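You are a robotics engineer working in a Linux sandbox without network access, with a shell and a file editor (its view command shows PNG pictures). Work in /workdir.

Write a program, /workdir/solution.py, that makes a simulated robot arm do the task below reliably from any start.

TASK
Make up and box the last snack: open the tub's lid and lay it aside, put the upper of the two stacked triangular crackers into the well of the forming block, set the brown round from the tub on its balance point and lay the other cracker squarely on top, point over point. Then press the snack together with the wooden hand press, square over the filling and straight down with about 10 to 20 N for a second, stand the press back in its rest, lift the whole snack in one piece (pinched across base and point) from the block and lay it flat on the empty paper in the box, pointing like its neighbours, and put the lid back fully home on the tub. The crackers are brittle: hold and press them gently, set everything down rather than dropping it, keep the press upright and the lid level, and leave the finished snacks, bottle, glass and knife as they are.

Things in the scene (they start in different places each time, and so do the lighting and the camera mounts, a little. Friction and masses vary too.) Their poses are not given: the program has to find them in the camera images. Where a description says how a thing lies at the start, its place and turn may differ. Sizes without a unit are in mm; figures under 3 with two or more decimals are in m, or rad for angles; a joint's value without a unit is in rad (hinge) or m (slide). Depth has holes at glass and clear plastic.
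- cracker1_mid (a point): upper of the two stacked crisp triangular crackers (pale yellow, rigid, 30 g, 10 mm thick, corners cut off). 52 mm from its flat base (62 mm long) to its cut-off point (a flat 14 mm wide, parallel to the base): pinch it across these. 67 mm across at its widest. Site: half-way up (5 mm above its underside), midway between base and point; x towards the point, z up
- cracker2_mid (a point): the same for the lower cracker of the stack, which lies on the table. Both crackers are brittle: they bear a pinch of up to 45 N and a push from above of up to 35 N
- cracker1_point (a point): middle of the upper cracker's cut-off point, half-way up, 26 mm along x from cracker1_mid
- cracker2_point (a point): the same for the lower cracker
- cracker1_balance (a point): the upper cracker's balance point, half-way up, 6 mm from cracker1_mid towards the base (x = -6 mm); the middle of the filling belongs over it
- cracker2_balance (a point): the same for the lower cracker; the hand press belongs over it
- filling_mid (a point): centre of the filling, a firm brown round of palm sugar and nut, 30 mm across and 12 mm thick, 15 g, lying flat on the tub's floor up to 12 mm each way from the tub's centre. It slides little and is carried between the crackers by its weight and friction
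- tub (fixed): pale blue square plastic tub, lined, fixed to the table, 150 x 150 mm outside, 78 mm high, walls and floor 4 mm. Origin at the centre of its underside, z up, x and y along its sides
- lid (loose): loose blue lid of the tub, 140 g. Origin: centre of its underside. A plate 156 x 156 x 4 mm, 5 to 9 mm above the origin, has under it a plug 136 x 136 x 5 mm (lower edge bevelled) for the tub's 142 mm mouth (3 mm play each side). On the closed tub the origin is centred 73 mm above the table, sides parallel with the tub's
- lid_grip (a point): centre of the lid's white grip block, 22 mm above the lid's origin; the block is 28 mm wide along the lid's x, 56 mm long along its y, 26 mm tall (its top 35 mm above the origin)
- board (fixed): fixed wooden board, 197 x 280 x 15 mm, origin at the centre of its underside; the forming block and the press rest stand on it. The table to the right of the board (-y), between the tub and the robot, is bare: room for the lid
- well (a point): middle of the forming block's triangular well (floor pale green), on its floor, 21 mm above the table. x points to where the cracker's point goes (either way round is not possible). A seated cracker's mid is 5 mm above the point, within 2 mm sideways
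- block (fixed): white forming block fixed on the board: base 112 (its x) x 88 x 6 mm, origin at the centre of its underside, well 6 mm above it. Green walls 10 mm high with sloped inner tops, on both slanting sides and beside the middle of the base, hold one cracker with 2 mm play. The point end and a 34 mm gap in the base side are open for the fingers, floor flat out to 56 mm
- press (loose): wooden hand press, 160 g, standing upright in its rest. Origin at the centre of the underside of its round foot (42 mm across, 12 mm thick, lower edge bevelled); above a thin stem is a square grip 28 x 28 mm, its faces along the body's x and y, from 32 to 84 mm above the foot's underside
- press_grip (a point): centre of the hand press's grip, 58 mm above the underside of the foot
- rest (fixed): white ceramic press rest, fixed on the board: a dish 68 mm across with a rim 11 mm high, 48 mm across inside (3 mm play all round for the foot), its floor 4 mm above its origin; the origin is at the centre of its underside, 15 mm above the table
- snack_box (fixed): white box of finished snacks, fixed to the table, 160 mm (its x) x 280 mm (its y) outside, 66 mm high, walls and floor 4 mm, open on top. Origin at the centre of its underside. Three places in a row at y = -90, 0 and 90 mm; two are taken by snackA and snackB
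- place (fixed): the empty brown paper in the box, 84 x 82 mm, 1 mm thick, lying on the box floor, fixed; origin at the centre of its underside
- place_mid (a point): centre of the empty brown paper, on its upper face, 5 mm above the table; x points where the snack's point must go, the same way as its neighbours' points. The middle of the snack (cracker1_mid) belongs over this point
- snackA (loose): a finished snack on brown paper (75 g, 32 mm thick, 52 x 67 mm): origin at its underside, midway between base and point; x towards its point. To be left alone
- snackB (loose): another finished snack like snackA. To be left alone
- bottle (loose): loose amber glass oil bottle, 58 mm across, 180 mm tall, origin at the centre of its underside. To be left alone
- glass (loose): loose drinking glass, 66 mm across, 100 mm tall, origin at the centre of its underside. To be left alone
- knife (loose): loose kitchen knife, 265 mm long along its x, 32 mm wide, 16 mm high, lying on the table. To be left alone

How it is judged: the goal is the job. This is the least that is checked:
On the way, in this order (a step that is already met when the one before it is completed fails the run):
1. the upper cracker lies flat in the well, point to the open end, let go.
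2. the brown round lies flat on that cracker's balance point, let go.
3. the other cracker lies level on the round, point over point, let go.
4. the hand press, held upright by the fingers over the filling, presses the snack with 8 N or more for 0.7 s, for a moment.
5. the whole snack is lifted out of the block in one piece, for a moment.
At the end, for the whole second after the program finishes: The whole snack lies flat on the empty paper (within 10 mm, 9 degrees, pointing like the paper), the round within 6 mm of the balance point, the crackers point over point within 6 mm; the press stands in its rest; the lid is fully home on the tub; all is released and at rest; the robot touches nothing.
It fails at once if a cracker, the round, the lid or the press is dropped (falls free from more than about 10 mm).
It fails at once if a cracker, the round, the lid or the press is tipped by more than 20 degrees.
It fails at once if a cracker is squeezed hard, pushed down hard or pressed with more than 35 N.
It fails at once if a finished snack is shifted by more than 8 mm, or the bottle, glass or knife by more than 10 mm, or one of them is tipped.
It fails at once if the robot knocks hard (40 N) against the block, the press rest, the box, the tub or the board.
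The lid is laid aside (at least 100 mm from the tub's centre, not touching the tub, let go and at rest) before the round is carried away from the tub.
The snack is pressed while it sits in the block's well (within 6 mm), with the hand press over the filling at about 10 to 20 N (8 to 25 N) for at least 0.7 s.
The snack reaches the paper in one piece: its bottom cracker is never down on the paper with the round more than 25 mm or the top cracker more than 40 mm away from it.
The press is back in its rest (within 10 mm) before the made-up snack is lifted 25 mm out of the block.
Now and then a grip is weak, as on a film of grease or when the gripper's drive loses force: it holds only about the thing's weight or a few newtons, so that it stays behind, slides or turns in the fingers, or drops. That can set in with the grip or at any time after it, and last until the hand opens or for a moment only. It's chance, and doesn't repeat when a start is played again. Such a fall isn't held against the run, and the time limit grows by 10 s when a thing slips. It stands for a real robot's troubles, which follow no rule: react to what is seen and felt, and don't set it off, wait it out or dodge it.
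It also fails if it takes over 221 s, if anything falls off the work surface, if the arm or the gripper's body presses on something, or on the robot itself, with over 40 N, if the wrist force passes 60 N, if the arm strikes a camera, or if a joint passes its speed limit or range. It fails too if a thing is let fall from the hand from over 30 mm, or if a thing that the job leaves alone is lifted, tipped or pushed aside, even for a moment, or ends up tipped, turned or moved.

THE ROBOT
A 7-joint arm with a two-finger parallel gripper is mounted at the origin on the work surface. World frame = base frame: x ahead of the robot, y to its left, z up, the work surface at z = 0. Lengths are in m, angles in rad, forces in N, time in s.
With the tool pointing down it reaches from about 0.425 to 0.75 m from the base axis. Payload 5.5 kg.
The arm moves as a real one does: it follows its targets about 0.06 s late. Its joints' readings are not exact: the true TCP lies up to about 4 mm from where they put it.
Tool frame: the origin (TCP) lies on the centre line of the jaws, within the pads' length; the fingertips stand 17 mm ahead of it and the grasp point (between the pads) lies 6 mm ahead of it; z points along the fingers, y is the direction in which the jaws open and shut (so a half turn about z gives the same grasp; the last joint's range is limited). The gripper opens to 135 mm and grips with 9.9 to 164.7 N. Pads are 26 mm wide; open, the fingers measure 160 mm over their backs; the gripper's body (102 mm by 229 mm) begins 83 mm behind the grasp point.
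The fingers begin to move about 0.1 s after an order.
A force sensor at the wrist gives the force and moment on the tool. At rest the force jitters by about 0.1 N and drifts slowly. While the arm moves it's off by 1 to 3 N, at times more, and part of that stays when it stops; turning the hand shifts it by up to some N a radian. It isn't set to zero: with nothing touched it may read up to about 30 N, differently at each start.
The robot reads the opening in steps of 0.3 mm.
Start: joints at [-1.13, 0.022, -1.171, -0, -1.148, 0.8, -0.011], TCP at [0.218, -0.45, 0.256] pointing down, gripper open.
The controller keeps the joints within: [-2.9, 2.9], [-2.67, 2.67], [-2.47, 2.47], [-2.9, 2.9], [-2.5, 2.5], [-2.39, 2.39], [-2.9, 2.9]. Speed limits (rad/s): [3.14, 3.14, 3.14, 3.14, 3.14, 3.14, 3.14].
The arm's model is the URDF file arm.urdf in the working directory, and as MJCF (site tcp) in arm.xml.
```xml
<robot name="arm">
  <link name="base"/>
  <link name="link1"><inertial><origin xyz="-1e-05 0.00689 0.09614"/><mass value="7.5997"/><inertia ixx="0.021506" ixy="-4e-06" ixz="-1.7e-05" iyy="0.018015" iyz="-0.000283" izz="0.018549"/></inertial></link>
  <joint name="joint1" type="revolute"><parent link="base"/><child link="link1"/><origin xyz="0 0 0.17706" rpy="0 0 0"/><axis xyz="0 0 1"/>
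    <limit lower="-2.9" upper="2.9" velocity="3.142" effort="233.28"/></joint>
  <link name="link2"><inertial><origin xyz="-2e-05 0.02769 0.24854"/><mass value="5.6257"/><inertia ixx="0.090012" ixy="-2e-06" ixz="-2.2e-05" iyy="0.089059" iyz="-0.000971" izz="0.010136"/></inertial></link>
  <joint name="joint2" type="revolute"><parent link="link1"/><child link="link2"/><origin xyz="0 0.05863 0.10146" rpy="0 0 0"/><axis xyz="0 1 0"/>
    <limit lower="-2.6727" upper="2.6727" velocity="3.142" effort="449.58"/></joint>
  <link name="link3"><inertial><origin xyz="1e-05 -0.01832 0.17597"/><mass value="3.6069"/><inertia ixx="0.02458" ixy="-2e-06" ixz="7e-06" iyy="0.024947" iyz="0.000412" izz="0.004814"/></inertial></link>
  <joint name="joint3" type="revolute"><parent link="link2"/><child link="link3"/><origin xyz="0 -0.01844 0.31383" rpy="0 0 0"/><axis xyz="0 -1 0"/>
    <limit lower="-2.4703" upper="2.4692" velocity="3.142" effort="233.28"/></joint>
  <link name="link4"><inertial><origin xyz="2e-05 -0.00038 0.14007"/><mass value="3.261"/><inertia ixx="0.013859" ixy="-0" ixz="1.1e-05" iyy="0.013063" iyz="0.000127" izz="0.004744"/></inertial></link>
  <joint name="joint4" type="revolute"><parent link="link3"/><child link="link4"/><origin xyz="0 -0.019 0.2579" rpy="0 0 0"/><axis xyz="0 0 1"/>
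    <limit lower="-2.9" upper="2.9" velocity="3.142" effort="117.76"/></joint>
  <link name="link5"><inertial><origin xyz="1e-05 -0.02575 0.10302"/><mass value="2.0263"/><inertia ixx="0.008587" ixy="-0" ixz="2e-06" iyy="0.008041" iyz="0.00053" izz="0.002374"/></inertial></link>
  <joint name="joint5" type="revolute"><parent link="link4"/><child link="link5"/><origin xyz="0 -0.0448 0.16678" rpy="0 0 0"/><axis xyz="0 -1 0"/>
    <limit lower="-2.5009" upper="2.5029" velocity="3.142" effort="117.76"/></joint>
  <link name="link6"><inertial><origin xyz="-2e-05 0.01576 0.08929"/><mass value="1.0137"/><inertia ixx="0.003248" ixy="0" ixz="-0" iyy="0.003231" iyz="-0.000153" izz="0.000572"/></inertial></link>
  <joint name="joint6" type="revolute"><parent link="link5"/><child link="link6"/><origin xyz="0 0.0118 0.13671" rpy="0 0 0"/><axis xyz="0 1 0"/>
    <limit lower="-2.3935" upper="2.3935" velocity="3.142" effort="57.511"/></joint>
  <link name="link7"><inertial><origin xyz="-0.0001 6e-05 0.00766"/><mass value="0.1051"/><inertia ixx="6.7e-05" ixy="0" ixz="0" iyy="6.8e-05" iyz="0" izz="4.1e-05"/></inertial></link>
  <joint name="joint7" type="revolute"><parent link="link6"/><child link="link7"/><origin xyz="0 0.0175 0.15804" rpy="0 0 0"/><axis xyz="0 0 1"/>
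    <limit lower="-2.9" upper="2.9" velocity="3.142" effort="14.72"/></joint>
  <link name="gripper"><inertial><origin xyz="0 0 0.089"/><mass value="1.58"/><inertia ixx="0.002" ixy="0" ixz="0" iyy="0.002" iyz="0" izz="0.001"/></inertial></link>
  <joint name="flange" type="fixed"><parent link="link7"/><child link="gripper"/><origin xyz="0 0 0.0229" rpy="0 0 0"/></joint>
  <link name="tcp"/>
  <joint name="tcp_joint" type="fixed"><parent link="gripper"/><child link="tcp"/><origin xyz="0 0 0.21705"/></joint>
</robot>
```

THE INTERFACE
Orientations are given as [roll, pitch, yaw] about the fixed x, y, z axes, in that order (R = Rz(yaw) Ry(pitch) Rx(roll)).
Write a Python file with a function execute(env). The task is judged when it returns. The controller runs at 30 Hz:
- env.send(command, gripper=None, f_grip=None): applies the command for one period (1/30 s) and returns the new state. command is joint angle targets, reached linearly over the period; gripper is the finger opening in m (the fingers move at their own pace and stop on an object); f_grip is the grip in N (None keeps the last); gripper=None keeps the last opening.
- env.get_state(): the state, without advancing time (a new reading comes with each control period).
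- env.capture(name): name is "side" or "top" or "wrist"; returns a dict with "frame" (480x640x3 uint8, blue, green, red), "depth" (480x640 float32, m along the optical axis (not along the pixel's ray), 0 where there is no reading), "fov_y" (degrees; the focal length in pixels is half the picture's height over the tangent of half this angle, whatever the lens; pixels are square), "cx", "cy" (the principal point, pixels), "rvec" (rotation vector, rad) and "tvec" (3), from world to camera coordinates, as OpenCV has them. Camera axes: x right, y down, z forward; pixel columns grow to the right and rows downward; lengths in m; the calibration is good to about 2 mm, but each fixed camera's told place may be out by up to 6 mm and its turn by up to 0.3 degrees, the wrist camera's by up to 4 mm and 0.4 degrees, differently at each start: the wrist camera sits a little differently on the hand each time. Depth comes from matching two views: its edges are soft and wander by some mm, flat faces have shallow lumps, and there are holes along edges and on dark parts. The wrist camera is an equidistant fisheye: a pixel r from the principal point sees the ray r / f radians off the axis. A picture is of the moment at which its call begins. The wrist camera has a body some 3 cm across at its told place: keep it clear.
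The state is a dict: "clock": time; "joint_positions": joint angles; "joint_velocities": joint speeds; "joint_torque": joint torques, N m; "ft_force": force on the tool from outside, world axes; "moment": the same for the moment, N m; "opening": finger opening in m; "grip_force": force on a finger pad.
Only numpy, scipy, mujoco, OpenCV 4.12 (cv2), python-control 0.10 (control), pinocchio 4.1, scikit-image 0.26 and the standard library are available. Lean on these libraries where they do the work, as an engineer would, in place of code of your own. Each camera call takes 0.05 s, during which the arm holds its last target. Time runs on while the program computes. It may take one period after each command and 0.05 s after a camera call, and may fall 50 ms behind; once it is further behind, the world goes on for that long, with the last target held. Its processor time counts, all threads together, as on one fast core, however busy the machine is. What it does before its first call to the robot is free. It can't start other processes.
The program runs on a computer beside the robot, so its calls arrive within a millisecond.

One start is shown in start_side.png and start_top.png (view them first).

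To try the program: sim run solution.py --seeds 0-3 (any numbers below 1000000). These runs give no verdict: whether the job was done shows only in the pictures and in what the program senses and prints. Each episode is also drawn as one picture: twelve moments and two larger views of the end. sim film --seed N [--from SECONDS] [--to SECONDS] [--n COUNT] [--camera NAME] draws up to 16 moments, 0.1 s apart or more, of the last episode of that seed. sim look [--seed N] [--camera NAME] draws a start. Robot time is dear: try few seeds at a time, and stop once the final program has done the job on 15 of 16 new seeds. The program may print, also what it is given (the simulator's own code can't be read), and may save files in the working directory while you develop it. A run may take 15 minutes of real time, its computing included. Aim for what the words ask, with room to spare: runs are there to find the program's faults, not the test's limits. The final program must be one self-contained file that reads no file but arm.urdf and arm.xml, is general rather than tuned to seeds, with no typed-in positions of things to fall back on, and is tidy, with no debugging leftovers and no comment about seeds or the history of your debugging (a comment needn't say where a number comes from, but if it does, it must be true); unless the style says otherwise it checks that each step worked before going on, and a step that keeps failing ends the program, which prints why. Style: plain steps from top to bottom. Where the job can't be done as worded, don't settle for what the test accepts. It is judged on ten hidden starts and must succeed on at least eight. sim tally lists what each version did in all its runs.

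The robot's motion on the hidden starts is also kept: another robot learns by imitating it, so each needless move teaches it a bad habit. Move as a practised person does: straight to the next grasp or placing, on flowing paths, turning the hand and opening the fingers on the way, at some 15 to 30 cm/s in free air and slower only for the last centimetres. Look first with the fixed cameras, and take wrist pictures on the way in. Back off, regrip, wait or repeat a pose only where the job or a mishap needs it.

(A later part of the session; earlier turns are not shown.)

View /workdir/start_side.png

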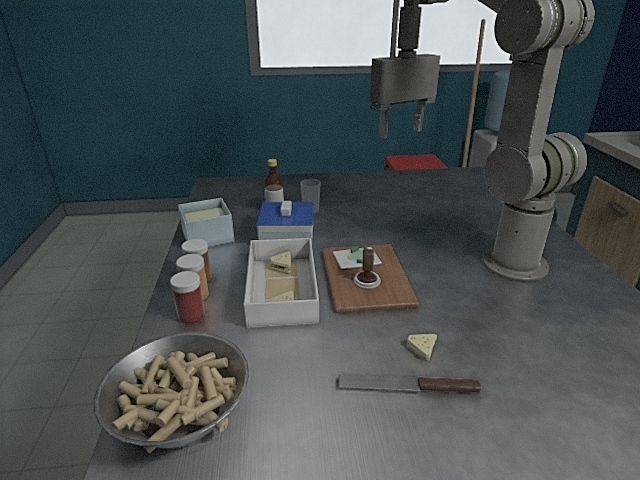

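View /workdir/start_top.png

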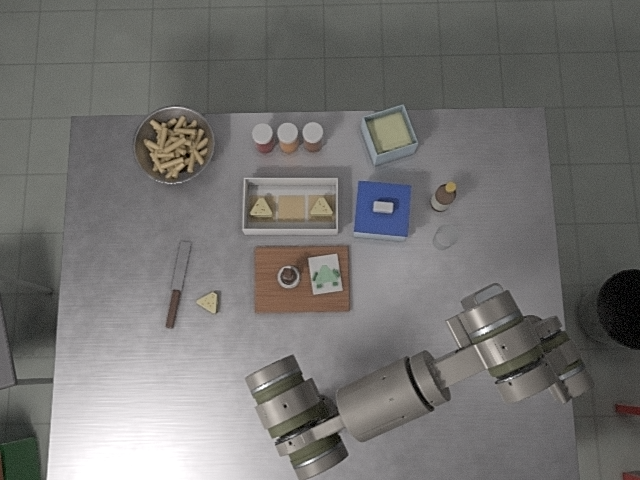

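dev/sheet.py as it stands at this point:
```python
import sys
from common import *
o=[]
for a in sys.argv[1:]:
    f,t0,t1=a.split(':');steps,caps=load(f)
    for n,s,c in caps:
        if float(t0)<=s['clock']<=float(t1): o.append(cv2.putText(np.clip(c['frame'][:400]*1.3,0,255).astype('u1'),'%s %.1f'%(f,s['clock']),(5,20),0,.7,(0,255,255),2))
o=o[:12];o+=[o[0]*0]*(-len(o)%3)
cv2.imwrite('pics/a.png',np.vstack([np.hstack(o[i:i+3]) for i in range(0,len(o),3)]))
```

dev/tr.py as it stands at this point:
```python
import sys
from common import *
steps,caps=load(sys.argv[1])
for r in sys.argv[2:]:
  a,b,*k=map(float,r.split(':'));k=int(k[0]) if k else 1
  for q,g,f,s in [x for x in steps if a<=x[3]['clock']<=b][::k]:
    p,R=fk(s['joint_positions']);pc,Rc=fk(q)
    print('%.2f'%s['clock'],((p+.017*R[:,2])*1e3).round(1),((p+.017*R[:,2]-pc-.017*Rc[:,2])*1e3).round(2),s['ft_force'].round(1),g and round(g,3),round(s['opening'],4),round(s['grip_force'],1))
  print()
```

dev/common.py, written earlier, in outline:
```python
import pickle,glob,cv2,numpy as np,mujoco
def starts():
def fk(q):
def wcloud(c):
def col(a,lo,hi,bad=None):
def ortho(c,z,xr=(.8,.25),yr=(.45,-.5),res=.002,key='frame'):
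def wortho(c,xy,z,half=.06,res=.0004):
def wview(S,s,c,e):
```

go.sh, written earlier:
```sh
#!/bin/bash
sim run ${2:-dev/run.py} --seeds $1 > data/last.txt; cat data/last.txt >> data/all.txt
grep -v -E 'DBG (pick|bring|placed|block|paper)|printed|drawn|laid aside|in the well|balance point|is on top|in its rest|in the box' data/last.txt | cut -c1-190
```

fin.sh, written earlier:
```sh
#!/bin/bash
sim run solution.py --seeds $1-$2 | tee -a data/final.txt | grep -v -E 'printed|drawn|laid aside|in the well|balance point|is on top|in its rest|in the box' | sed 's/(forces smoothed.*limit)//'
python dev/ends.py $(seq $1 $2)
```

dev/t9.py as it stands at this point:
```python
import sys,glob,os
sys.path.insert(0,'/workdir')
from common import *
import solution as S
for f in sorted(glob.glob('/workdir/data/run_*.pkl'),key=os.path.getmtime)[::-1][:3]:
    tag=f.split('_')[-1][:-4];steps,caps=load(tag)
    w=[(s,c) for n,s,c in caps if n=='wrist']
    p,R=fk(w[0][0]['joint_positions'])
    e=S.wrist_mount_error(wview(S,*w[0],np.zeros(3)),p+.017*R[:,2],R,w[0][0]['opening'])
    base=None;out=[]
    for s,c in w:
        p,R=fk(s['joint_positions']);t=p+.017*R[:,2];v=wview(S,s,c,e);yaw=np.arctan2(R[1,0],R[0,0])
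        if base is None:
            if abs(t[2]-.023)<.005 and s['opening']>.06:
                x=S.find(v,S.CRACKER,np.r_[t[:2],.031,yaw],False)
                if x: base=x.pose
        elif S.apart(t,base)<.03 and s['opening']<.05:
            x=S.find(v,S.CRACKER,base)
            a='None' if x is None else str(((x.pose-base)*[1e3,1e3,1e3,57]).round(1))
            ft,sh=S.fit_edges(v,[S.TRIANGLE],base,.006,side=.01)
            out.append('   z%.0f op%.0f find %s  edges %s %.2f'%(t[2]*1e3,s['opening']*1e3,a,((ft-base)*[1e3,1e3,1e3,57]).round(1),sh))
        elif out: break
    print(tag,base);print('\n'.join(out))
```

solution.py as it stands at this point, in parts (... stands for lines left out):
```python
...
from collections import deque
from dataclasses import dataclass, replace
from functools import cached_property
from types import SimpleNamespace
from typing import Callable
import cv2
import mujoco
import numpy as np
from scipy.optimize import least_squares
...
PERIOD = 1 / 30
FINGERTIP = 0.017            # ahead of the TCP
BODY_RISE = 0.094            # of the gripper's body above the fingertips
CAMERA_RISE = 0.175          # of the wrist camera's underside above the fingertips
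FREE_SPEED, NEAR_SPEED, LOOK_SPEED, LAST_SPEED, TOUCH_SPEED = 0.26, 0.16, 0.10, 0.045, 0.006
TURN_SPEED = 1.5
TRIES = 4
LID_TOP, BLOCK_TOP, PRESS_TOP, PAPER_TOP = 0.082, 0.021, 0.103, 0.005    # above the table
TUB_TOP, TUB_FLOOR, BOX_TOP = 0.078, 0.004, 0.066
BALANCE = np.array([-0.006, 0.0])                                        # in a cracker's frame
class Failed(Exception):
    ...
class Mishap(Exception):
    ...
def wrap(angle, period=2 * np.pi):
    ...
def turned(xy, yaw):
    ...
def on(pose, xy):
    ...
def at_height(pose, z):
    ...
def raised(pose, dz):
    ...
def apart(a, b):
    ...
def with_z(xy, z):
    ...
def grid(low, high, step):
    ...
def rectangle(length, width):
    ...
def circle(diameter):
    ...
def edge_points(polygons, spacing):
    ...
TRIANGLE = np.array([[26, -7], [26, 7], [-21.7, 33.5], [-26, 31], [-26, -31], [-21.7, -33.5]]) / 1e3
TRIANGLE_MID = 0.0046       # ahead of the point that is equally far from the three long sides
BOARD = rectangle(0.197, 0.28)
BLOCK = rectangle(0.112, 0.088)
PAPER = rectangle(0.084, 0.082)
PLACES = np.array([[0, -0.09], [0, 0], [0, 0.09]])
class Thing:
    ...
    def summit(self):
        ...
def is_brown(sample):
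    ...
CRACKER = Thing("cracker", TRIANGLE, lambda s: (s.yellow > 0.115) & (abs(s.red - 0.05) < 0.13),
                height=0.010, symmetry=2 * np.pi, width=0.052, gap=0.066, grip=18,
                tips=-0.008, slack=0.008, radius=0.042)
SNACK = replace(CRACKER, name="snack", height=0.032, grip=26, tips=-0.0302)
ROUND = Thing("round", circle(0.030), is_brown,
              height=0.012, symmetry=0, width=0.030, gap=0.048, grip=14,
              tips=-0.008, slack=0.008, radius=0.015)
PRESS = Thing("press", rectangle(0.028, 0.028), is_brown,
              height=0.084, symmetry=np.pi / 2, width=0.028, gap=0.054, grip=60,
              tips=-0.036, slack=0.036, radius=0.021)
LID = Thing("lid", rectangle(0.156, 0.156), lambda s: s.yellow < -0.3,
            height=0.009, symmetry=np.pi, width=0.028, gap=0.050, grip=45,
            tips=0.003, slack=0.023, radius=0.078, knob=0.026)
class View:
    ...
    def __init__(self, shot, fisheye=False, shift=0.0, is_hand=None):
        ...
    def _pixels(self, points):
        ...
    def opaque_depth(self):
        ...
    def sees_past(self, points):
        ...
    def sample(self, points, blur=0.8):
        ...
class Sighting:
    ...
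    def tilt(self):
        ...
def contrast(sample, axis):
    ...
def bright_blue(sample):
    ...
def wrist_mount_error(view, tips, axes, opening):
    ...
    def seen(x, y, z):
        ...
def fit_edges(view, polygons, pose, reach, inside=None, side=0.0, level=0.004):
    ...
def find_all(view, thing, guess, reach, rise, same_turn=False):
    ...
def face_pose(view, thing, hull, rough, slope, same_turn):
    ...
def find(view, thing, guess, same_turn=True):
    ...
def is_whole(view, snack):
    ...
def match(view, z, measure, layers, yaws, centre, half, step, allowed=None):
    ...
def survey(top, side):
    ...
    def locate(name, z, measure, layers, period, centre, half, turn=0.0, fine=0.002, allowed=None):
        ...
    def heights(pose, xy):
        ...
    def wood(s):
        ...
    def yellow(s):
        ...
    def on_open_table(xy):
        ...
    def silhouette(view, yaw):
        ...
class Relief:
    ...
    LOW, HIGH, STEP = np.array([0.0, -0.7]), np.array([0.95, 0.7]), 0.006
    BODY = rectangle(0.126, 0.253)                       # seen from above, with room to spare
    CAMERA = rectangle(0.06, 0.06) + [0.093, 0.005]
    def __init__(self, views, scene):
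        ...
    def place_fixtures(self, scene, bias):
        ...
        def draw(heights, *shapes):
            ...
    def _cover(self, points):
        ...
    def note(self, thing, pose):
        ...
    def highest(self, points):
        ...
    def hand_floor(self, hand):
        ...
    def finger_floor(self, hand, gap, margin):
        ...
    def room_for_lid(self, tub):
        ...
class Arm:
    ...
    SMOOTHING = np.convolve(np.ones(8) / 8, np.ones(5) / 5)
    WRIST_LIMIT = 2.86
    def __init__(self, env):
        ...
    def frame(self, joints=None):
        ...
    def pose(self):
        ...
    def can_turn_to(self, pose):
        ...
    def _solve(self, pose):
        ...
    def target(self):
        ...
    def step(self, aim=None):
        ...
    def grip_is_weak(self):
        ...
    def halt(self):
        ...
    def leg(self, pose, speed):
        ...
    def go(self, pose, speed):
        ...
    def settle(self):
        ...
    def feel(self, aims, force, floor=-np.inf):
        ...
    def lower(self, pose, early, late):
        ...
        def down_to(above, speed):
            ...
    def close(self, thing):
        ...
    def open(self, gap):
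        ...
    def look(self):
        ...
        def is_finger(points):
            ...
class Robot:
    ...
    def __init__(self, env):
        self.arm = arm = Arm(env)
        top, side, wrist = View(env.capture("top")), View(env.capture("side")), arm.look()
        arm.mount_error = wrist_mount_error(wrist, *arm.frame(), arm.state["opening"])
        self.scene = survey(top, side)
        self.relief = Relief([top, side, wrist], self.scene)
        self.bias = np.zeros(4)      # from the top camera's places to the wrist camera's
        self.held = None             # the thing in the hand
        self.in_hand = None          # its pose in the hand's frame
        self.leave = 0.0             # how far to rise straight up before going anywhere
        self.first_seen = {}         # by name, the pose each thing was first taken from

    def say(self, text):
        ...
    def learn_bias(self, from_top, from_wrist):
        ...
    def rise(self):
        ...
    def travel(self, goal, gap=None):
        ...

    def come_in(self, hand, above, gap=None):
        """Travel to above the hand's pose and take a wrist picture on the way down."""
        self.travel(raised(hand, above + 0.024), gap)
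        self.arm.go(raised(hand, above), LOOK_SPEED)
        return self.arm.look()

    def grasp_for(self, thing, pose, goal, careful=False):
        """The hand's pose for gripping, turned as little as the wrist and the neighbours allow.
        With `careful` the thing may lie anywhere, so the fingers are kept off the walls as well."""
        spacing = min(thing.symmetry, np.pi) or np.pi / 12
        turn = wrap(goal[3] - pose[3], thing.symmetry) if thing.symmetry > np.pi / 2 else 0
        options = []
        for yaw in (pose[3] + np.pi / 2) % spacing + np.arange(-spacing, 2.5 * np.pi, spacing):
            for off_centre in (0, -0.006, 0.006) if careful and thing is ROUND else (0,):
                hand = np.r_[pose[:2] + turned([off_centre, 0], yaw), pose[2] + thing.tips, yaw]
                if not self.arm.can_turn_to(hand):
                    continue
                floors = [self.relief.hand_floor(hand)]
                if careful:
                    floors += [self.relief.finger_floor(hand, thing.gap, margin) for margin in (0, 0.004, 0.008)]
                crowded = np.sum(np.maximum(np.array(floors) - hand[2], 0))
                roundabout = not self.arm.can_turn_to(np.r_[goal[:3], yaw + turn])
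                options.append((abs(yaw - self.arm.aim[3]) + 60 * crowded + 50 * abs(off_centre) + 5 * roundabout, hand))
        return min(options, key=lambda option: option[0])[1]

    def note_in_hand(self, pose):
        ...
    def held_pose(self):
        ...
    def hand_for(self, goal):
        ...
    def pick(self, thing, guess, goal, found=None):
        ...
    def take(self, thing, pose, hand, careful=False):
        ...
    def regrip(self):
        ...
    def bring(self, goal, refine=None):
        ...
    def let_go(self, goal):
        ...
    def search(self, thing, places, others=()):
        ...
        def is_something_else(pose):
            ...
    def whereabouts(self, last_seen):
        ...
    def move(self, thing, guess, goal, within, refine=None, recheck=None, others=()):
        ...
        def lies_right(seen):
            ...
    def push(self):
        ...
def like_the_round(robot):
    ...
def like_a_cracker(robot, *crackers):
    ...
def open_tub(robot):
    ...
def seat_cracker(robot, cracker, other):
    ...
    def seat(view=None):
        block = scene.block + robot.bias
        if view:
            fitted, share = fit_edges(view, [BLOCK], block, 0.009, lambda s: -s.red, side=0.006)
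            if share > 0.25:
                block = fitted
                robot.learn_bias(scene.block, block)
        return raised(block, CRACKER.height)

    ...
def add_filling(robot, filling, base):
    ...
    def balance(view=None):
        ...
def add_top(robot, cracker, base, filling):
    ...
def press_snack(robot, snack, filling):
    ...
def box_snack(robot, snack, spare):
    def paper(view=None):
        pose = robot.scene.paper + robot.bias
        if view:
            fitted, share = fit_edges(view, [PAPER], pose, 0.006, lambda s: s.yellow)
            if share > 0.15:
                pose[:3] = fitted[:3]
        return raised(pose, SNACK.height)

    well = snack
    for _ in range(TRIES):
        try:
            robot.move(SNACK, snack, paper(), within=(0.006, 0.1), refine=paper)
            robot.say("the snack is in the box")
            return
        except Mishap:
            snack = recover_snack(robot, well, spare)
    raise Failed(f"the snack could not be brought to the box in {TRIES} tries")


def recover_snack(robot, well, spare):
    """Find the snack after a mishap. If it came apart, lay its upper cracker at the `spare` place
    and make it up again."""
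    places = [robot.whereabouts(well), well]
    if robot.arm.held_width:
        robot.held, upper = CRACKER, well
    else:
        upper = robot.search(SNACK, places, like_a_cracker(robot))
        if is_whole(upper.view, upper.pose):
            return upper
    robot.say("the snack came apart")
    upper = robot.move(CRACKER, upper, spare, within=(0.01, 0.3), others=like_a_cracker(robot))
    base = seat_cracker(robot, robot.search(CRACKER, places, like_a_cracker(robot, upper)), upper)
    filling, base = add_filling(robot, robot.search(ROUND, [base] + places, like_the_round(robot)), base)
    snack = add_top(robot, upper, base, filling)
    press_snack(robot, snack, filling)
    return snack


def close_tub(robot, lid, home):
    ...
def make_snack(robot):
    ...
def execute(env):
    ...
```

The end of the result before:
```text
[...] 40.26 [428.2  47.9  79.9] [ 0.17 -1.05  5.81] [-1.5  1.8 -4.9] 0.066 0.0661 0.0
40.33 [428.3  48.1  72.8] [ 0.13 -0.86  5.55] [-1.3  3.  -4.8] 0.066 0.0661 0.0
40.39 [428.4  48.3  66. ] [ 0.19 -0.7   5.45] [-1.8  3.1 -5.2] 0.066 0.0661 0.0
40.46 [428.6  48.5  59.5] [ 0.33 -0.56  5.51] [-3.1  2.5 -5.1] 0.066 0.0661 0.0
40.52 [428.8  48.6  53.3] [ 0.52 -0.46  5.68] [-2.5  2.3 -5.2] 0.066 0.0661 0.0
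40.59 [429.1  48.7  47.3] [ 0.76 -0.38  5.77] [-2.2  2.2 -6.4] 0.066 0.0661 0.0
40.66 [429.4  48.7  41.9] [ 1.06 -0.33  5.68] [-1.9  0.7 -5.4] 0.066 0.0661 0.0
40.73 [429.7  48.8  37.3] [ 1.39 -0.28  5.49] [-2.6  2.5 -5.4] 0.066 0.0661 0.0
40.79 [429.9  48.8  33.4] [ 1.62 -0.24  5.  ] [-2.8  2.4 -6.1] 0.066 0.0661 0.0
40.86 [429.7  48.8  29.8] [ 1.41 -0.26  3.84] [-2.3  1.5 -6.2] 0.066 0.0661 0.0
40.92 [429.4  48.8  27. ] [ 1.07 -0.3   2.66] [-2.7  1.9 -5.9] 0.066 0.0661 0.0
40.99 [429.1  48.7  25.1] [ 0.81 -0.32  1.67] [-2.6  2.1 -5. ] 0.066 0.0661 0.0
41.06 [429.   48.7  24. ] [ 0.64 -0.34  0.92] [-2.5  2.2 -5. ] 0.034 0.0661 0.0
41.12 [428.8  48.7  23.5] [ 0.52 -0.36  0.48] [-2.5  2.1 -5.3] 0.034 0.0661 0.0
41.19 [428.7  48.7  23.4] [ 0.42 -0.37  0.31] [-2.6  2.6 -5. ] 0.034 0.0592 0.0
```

```bash
cd /workdir && dev/fin.sh 112 115
```

View /workdir/pics/ends.png

```text
seed 112: ran (53.38 s, 0.31 s of it while the program computed)
  peaks : {'wrist_N': 16.12, 'joint_speed': 0.55}
     23.7 s  the grip on the cracker is weak
     34.8 s  pressed with 17 N
     51.2 s  the lid is home
seed 113: ran (61.77 s, 0.25 s of it while the program computed)
  peaks : {'wrist_N': 38.08, 'joint_speed': 0.34}
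     34.1 s  pressed with 17 N
     39.6 s  the snack: a finger came down on something
     40.2 s  the snack is not yet where it belongs
     44.0 s  the snack: a finger came down on something
     44.5 s  the snack is not yet where it belongs
     59.5 s  the lid is home
seed 114: ran (54.64 s, 0.28 s of it while the program computed)
  peaks : {'wrist_N': 15.6, 'joint_speed': 0.54}
     11.0 s  the grip on the cracker is weak
     35.9 s  pressed with 17 N
     52.4 s  the lid is home
seed 115: ran (58.43 s, 0.3 s of it while the program computed)
  peaks : {'wrist_N': 17.32, 'joint_speed': 0.28}
     18.0 s  the grip on the round is weak
     26.7 s  the grip on the cracker is weak
     28.1 s  the grip on the cracker is weak
     39.8 s  pressed with 18 N
     56.2 s  the lid is home
4 run
```

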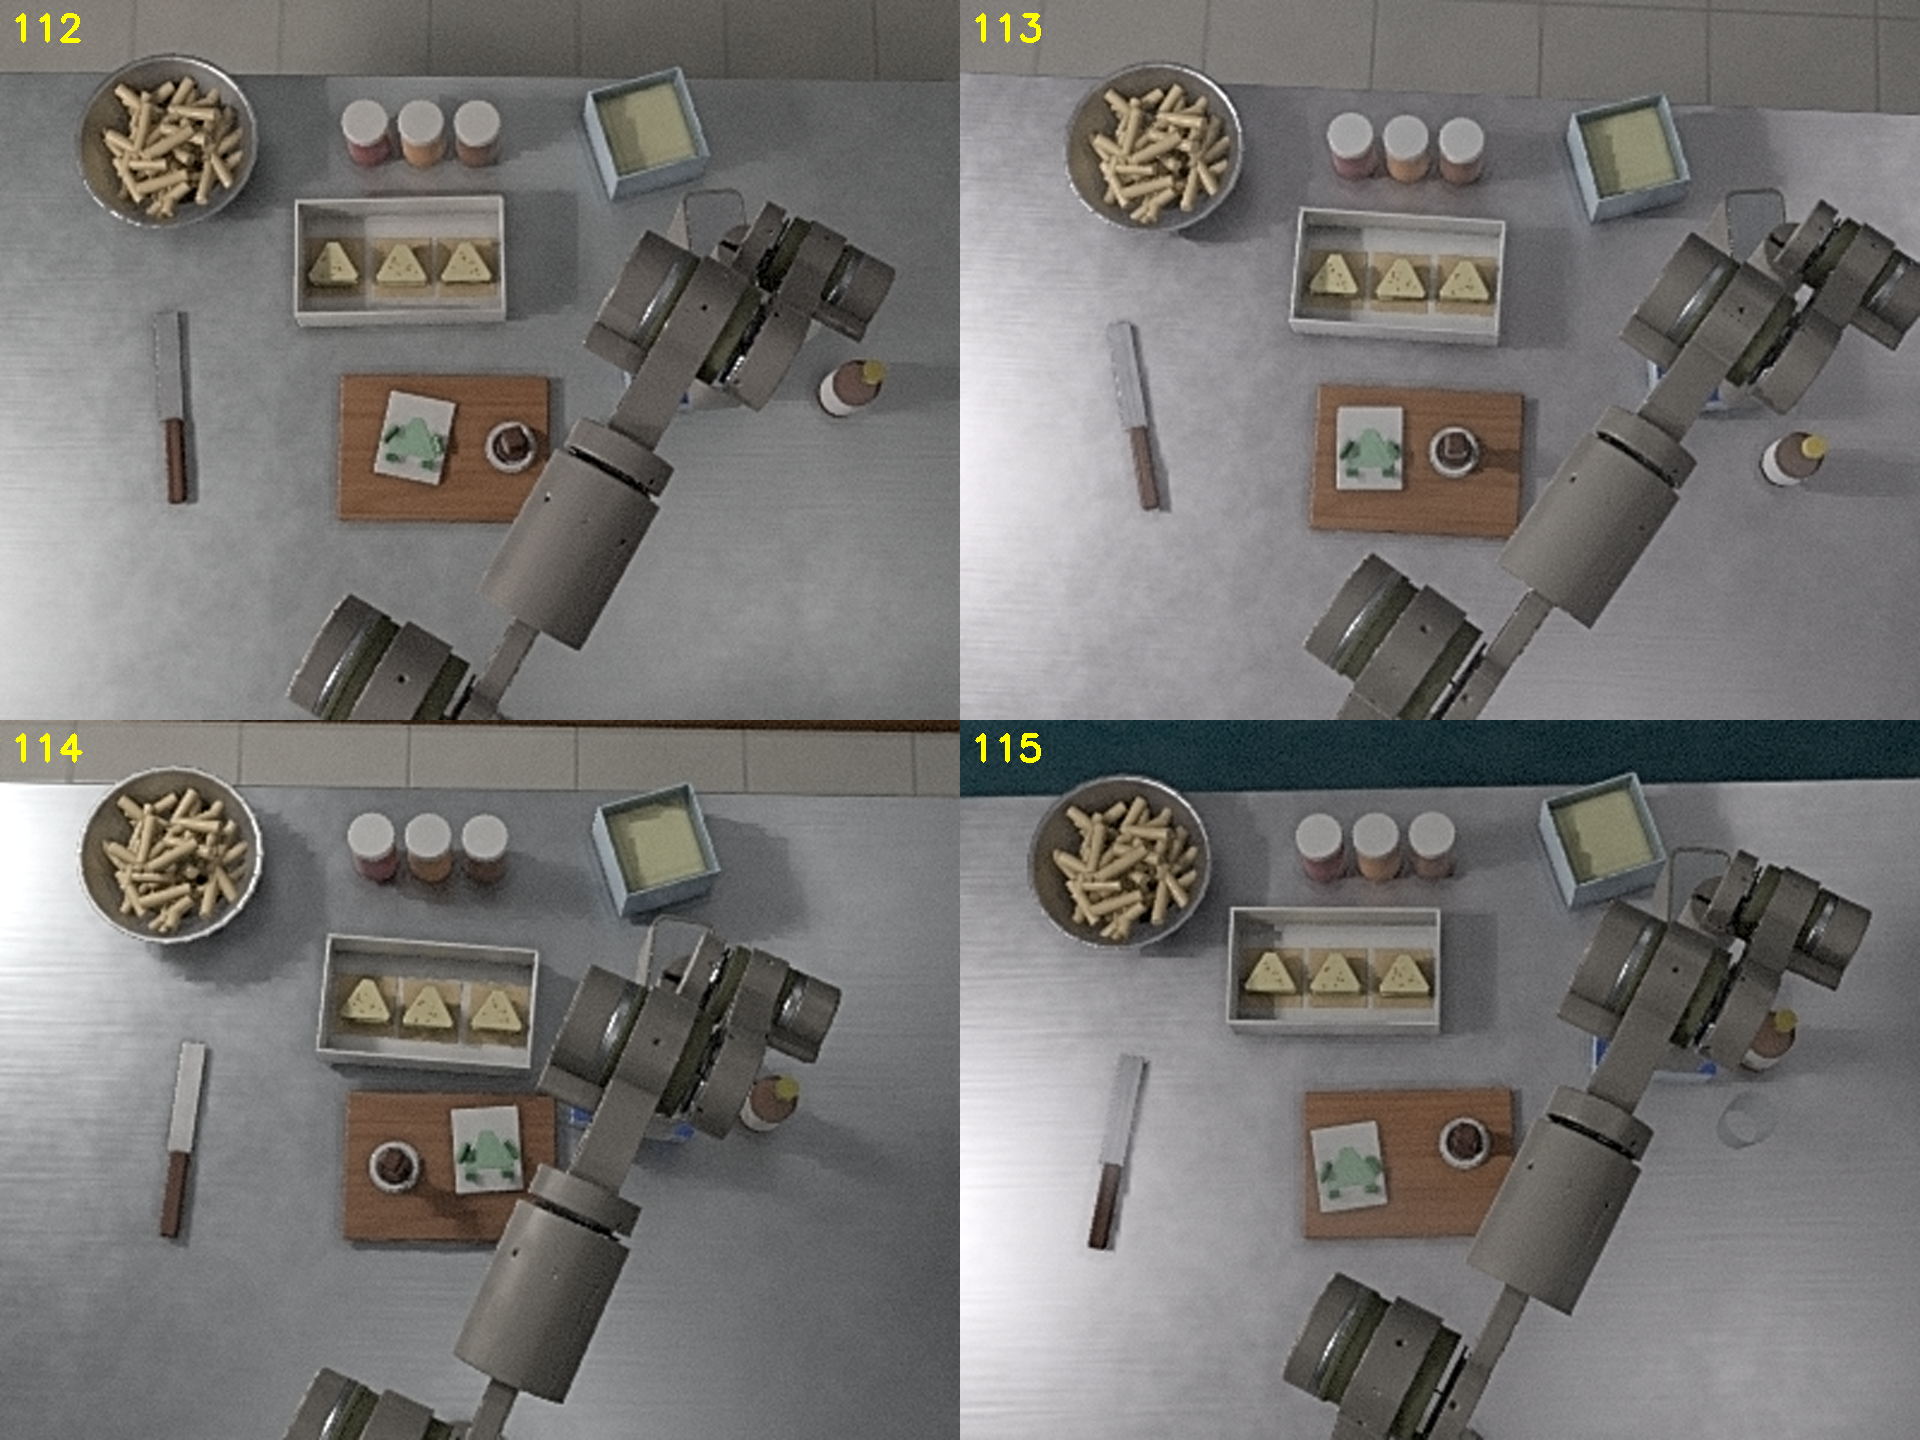

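```bash
cd /workdir && sim film --seed 113 --from 37.5 --to 48 --n 16 --camera wrist; dev/go.sh 113; t=$(ls -t data/run_*.pkl | head -1 | sed 's/.*_//;s/.pkl//'); python dev/sheet.py $t:10:49; echo $t; cd dev; python tr.py $t 38.0:40.2:2
```

View /workdir/pics/part_6_113.png

```text
picture: /workdir/pics/part_6_113.png
seed 113: ran (52.83 s, 0.28 s of it while the program computed)
  peaks (forces smoothed over 0.04 s; joint_speed as a share of its limit): {'wrist_N': 14.98, 'joint_speed': 0.34}
     34.1 s  pressed with 16 N
     50.6 s  the lid is home
    /workdir/data/run_226064_9263.pkl
1 run
9263
38.02 [431.5   0.7 126.8] [  0.95 -17.01   2.94] [-2.3 -1.2 -2.4] 0.066 0.0661 0.0
38.09 [431.   17.9 126.1] [  0.29 -17.56   3.66] [-1.5  1.2 -1.8] 0.066 0.0661 0.0
38.16 [429.5  35.4 124.5] [ -1.4  -16.74   4.04] [-2.3  2.8 -2. ] 0.066 0.0661 0.0
38.23 [429.6  51.6 122.8] [ -1.45 -14.52   5.24] [-1.5  2.2 -2.1] 0.066 0.0661 0.0
38.29 [431.4  65.  121.4] [  0.29 -10.88   7.98] [-3.8  1.3 -3.9] 0.066 0.0661 0.0
38.41 [433.7  77.  116.9] [ 2.53 -4.31  8.77] [-2.1  0.3 -0.9] 0.066 0.0661 0.0
38.48 [433.2  80.  111.7] [ 1.99 -3.31  9.98] [-3.4  2.2 -1.2] 0.066 0.0661 0.0
38.54 [433.   81.9 104.1] [ 1.67 -1.75  9.15] [-1.8  0.9 -1.5] 0.066 0.0661 0.0
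38.61 [432.6  82.5  95.9] [ 1.2  -1.28  7.96] [-1.   0.6 -2. ] 0.066 0.0661 0.0
38.67 [432.3  82.9  88. ] [ 0.69 -1.14  7.  ] [-2.3  1.2 -2.4] 0.066 0.0661 0.0
38.74 [432.2  83.2  80.4] [ 0.38 -1.    6.35] [-1.7  0.9 -2.2] 0.066 0.0661 0.0
38.81 [432.2  83.6  73.1] [ 0.25 -0.83  5.88] [-1.5  1.3 -2.6] 0.066 0.0661 0.0
38.88 [432.3  83.9  66.1] [ 0.2  -0.65  5.52] [-2.2  0.9 -1.8] 0.066 0.0661 0.0
38.94 [432.3  84.1  59.3] [ 0.19 -0.5   5.28] [-1.5  1.  -2.3] 0.066 0.0661 0.0
39.01 [432.3  84.2  52.7] [ 0.19 -0.41  5.08] [-1.4  0.4 -2.3] 0.066 0.0661 0.0
39.08 [432.3  84.2  46.3] [ 0.18 -0.36  4.72] [-2.3  1.6 -1.5] 0.066 0.0661 0.0
39.14 [432.3  84.3  40.3] [ 0.18 -0.34  4.1 ] [-3.1  0.3 -1.7] 0.066 0.0661 0.0
39.21 [432.2  84.3  35.2] [ 0.15 -0.34  3.34] [-2.9  0.8 -3.6] 0.066 0.0661 0.0
39.27 [432.2  84.3  30.9] [ 0.14 -0.33  2.54] [-2.6  1.5 -3.3] 0.066 0.0661 0.0
39.34 [432.3  84.3  27.7] [ 0.15 -0.33  1.78] [-1.9  0.5 -2.5] 0.066 0.0661 0.0
39.41 [432.3  84.3  25.5] [ 0.17 -0.32  1.14] [-1.9  1.  -2.6] 0.066 0.0661 0.0
39.48 [432.3  84.3  24. ] [ 0.19 -0.32  0.61] [-2.4  0.9 -3.2] 0.066 0.0661 0.0
39.54 [432.3  84.3  23.3] [ 0.22 -0.32  0.2 ] [-2.5  0.8 -2.7] 0.034 0.0661 0.0
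39.61 [432.3  84.3  23.1] [ 0.23 -0.31  0.03] [-2.3  0.7 -2.5] 0.034 0.0661 0.0
39.67 [432.3  84.3  23.1] [ 0.24 -0.31  0.02] [-2.3  0.7 -2.4] 0.034 0.0592 0.0
39.74 [432.3  84.3  23.1] [ 0.24 -0.31  0.03] [-2.4  0.5 -2.2] 0.034 0.0517 26.0
39.81 [432.3  84.3  23.1] [ 0.23 -0.32  0.01] [-2.5  0.7 -2.9] 0.034 0.0517 26.0
39.88 [432.3  84.3  23.1] [ 0.23 -0.32 -0.05] [-2.3  1.  -2.8] 0.034 0.0517 26.0
39.94 [432.3  84.3  23.1] [ 0.23 -0.31 -0.32] [-2.7  0.9 -2.9] 0.034 0.0517 26.0
40.01 [432.3  84.3  23.1] [ 0.23 -0.31 -0.9 ] [-2.6  0.7 -3.1] 0.034 0.0517 26.0
40.08 [432.3  84.3  23.1] [ 0.23 -0.31 -2.29] [-2.6  0.8 -2.9] 0.034 0.0517 26.0
40.14 [431.7  84.2  23.1] [-0.37 -0.42 -5.31] [-2.1  0.1 -3.3] 0.034 0.0517 26.0
```

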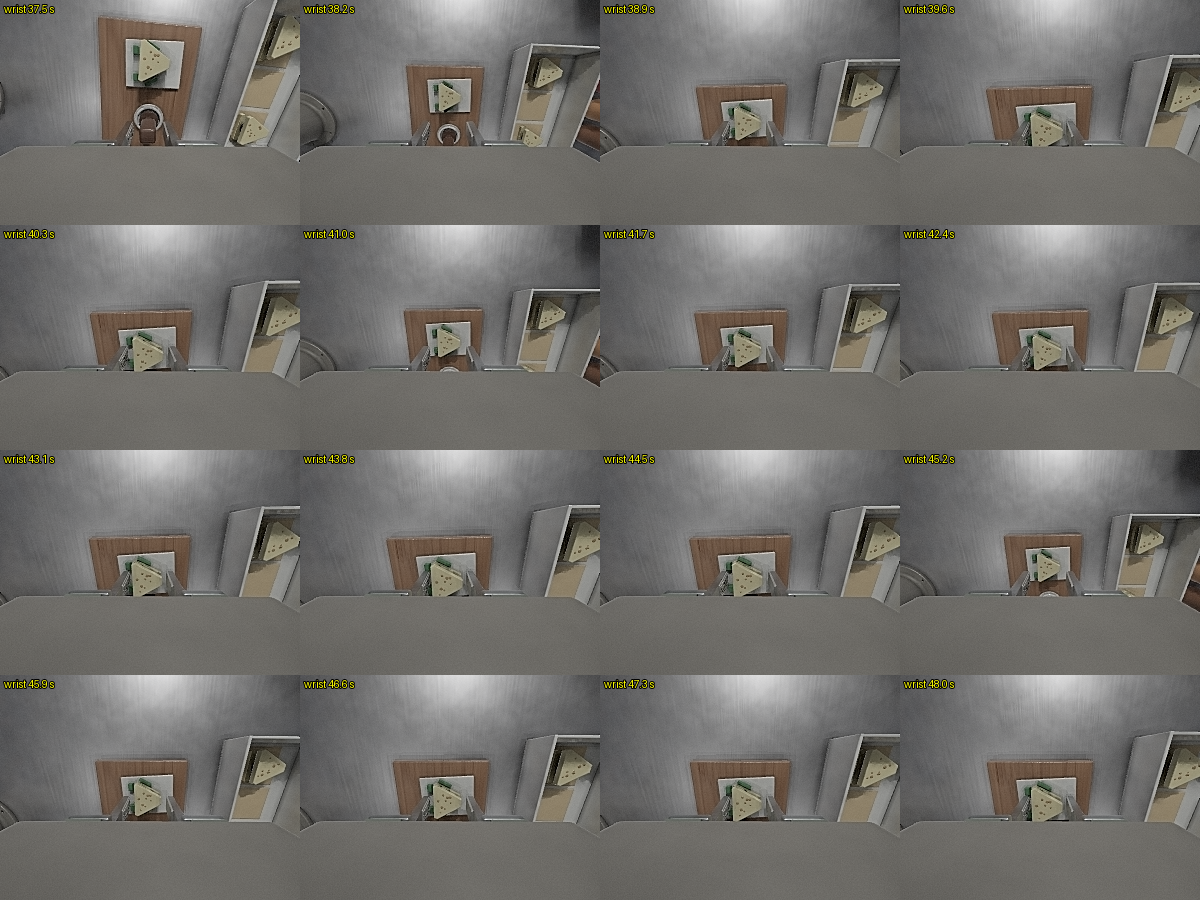

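```bash
cd /workdir && cat > dev/t14.py <<'E'
import sys,glob,os
sys.path.insert(0,'/workdir')
from common import *
import solution as S
def hand(s):
    p,R=fk(s['joint_positions']);return np.r_[p+.017*R[:,2],np.arctan2(R[1,0],R[0,0])]
def rel(p,b,per=2*np.pi,off=0): return np.r_[S.turned(p[:2]-b[:2],-b[3])*1e3,57.3*S.wrap(p[3]-b[3]-off,per)].round(1)
for f in sorted(glob.glob('/workdir/data/run_*.pkl'),key=os.path.getmtime)[::-1]:
    tag=f.split('_')[-1][:-4]
    try: steps,caps=load(tag)
    except Exception: continue
    w=[(s,c) for n,s,c in caps if n=='wrist']
    p,R=fk(w[0][0]['joint_positions'])
    e=S.wrist_mount_error(wview(S,*w[0],np.zeros(3)),p+.017*R[:,2],R,w[0][0]['opening'])
    base=None
    for i,(s,c) in enumerate(w[1:],1):
        h=hand(s);v=wview(S,s,c,e)
        if base is None and abs(h[2]-.023)<.005 and s['opening']>.06:
            x=S.find(v,S.CRACKER,np.r_[h[:2],.031,h[3]],False)
            if not x: continue
            base=x.pose;blk,sh=S.fit_edges(v,[S.BLOCK],S.at_height(base,.021),.006,lambda s:-s.red,side=.006);h0=h
            mv,sh2=S.fit_edges(wview(S,*w[i-1],e),[S.BLOCK],blk,.009,lambda s:-s.red,side=.006)
            top=None
        elif base is not None and abs(h[2]-.045)<.004 and s['opening']>.06 and top is None:
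            x=S.find(v,S.CRACKER,S.at_height(base,.053));top=x and x.pose
    if base is None: continue
    g=[x[3] for x in steps if x[2]==26 and x[3]['grip_force']>5]
    fin=lambda h:(lambda r:(r[1]-39*r[2]/57.3).round(1))(rel(h,blk,np.pi,np.pi/2))
    print(tag,'share %.2f'%sh,'moving fit',rel(mv,blk),'base',rel(base,blk),'top',top is not None and rel(top,blk),'finger seat',fin(h0),'snack',g and (rel(hand(g[0]),blk,np.pi,np.pi/2),fin(hand(g[0]))))
E
python dev/t14.py 2>&1 | sed 's/np.float64//g;s/array//g'
```

```text
9263 share 0.46 moving fit [0.6 0.2 0. ] base [ 0.9 -0.3  0.2] top [ 1.2 -0.2 -0.2] finger seat -0.2 snack (([ 2.3,  0.6, -0. ]), (0.6))
30734 share 0.47 moving fit [0.4 0.4 0. ] base [0.3 0.4 0.2] top [ 0.1  0.5 -0.1] finger seat 0.5 snack (([ 1.3,  0.6, -0.1]), (0.7))
20337 share 0.55 moving fit [-0.  -0.1 -0.2] base [ 0.1 -0.4  0.3] top [-0.  -0.5 -0.1] finger seat -0.1 snack (([ 0.3, -0.1, -0.6]), (0.3))
20336 share 0.48 moving fit [ 0.1  0.2 -0. ] base [-0.4 -0.5 -0. ] top [0.8 1.3 3.8] finger seat -0.7 snack (([0.9, 1.4, 3.5]), (-1.0))
27724 share 0.53 moving fit [ 0.2 -0.1  0.1] base [-0.1  0.2  0.2] top False finger seat -0.3 snack []
22615 share 0.47 moving fit [ 0.5 -0.2  0.1] base [ 0.7 -0.3 -0. ] top [ 0.7 -0.4 -0.6] finger seat 1.1 snack (([ 2.2, -1.6, -0.7]), (-1.1))
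22614 share 0.55 moving fit [ 0.2 -0.4 -0. ] base [ 0.2 -0.8  0.3] top [ 0.3 -1.3  0.7] finger seat -1.2 snack (([ 0.9, -1.3,  0. ]), (-1.3))
17459 share 0.57 moving fit [ 0.2 -0.4 -0.3] base [ 0.3 -0.9 -0.3] top [ 0.5 -1.1 -0.5] finger seat -0.1 snack (([ 1.6, -2.2, -0.8]), (-1.7))
17460 share 0.48 moving fit [ 0.5 -0.1  0. ] base [ 0.8 -0.7  0.5] top [ 0.6 -0.8  0.4] finger seat 0.3 snack (([ 1.4, -0.7, -0.3]), (-0.5))
12688 share 0.51 moving fit [-0.  -1.  -0.2] base [ 0.1 -0.7 -0.2] top [-0.1 -1.  -0.3] finger seat -0.9 snack (([ 1.5, -3.1, -3.1]), (-1.0))
12690 share 0.59 moving fit [ 0.5 -0.1  0.2] base [ 0.8 -0.5  0.4] top [ 1.1 -0.3  0.4] finger seat -0.6 snack []
5823 share 0.49 moving fit [ 0.2 -0.2 -0. ] base [ 0.1 -0.   0.5] top [0.1 0.1 0.4] finger seat 0.1 snack (([ 0.6, -0.4,  0.1]), (-0.5))
2316 share 0.55 moving fit [ 0.7 -0.5 -0. ] base [ 0.7 -0.9  0.2] top False finger seat -0.1 snack []
25270 share 0.55 moving fit [ 0.5 -0.2  0.2] base [ 0.4 -0.6  0.7] top [-0.1 -0.7  0.9] finger seat -0.0 snack (([ 1. , -0.9,  1.2]), (-1.7))
25268 share 0.56 moving fit [ 0.4 -0.6 -0.1] base [ 0.4 -1.1  1.5] top [ 0.8 -1.3  1.3] finger seat -0.4 snack (([ 1.1, -2.7,  1.7]), (-3.9))
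25266 share 0.51 moving fit [ 0.5 -0.3  0. ] base [-1.1 -0.4  0.5] top [-1.5 -0.6  0.9] finger seat -0.8 snack (([-0.5, -0.8,  0.4]), (-1.1))
25265 share 0.48 moving fit [0.3 0.  0.1] base [ 0.2 -0.4  0.8] top [ 0.1 -0.2  0.7] finger seat -0.3 snack (([ 0.7, -0.4,  2.3]), (-2.0))
19075 share 0.59 moving fit [ 0.5 -0.3  0.1] base [-1.7 -2.2 -1.5] top [-1.4 -2.4 -1.7] finger seat -1.9 snack (([-0.5, -2.1, -2.3]), (-0.5))
19074 share 0.47 moving fit [ 0.4  0.1 -0. ] base [0.8 0.2 0.3] top [1.2 0.4 0.2] finger seat -0.2 snack (([ 1.8, -0.7,  0.5]), (-1.0))
19073 share 0.55 moving fit [ 0.2 -0.2  0. ] base [-0.9 -1.8 -2.5] top [-1.1 -1.9 -2.6] finger seat 0.1 snack (([-1. , -2.1, -3.1]), (0.0))
19069 share 0.48 moving fit [ 0.3  0.  -0. ] base [ 0.4 -0.3 -0.3] top False finger seat -0.1 snack []
12115 share 0.54 moving fit [ 0.3 -0.4 -0.1] base [ 0.1 -0.  -0.4] top [-0.4  0.5 -0.8] finger seat -0.2 snack (([-0. , -0. , -0.2]), (0.1))
12119 share 0.49 moving fit [ 0.1 -0.2 -0.1] base [ 0.4  0.5 -0.8] top [ 0.5  0.7 -0.6] finger seat 0.3 snack (([ 1.4,  0.7, -1. ]), (1.4))
12121 share 0.53 moving fit [ 0.1 -0.2 -0. ] base [ 0.1  0.4 -1.5] top [ 0.4  0.6 -0.9] finger seat -1.1 snack (([ 0.4, -0.3, -0.7]), (0.2))
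12117 share 0.57 moving fit [-0.  -0.1 -0. ] base [-0.7 -0.5 -1.4] top [-1.2 -0.4 -2. ] finger seat 0.4 snack (([-0.5,  0. , -2.8]), (1.9))
9224 share 0.59 moving fit [ 0.  -0.2  0.1] base [-0.2 -0.5 -0.7] top [-0.6 -0.4 -1. ] finger seat 0.3 snack []
9223 share 0.51 moving fit [ 0.3 -0.2  0.1] base [ 0.3  0.4 -0.4] top [-0.1  0.7 -0.3] finger seat -0.1 snack []
```

```bash
cd /workdir && python - <<'E'
exec(open('dev/ed.py').read())
rep("""        self.held = None             # the thing in the hand
""","""        self.well = None             # the well's pose, once the wrist camera has seen it
        self.held = None             # the thing in the hand
""")
rep("""        spacing = min(thing.symmetry, np.pi) or np.pi / 12
""","""        if self.lies_in_well(thing, pose):       # line up with the narrow gap in the well's wall
            along = turned(pose[:2] - self.well[:2], -self.well[3])[0]
            pose = np.r_[on(self.well, [along, 0]), pose[2], self.well[3]]
        spacing = min(thing.symmetry, np.pi) or np.pi / 12
""")
rep("""    def grasp_for(""","""    def lies_in_well(self, thing, pose):
        return (thing.face is TRIANGLE and self.well is not None and apart(pose, self.well) < 0.008
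                and abs(wrap(pose[3] - self.well[3])) < 0.2 and pose[2] - thing.height < BLOCK_TOP + 0.005)

    def grasp_for(""")
rep("""                block = fitted
""","""                robot.well = block = fitted
""")
rep("""    well = snack
    for _""","""    made_at = snack
    for _""")
rep("recover_snack(robot, well, spare)\n    raise","recover_snack(robot, made_at, spare)\n    raise")
rep("def recover_snack(robot, well, spare)","def recover_snack(robot, made_at, spare)")
rep("[robot.whereabouts(well), well]","[robot.whereabouts(made_at), made_at]")
rep("upper = CRACKER, well","upper = CRACKER, made_at")
save()
E
dev/go.sh 113,21; python dev/t14.py 2>&1 | sed 's/np.float64//g;s/array//g' | head -2
```

```text
seed 113: ran (54.92 s, 0.42 s of it while the program computed)
  peaks (forces smoothed over 0.04 s; joint_speed as a share of its limit): {'wrist_N': 12.86, 'joint_speed': 0.34}
     34.2 s  pressed with 12 N
     47.3 s  the grip on the lid is weak
     52.6 s  the lid is home
    /workdir/data/run_226204_10845.pkl
seed 21: ran (52.29 s, 0.34 s of it while the program computed)
  peaks (forces smoothed over 0.04 s; joint_speed as a share of its limit): {'wrist_N': 15.54, 'joint_speed': 0.33}
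     33.7 s  pressed with 17 N
     50.0 s  the lid is home
    /workdir/data/run_226194_10846.pkl
2 run
10845 share 0.46 moving fit [0.6 0.3 0.1] base [ 0.7 -0.1 -0.2] top [ 1.1 -0.  -0.4] finger seat -0.1 snack (([ 1.9, -0.2,  0. ]), (-0.2))
10846 share 0.53 moving fit [ 0.4 -0.1  0.1] base [ 0.5  0.2 -0.5] top [ 0.4 -0.2  1. ] finger seat -0.7 snack (([ 1.6, -0.3,  0. ]), (-0.3))
```

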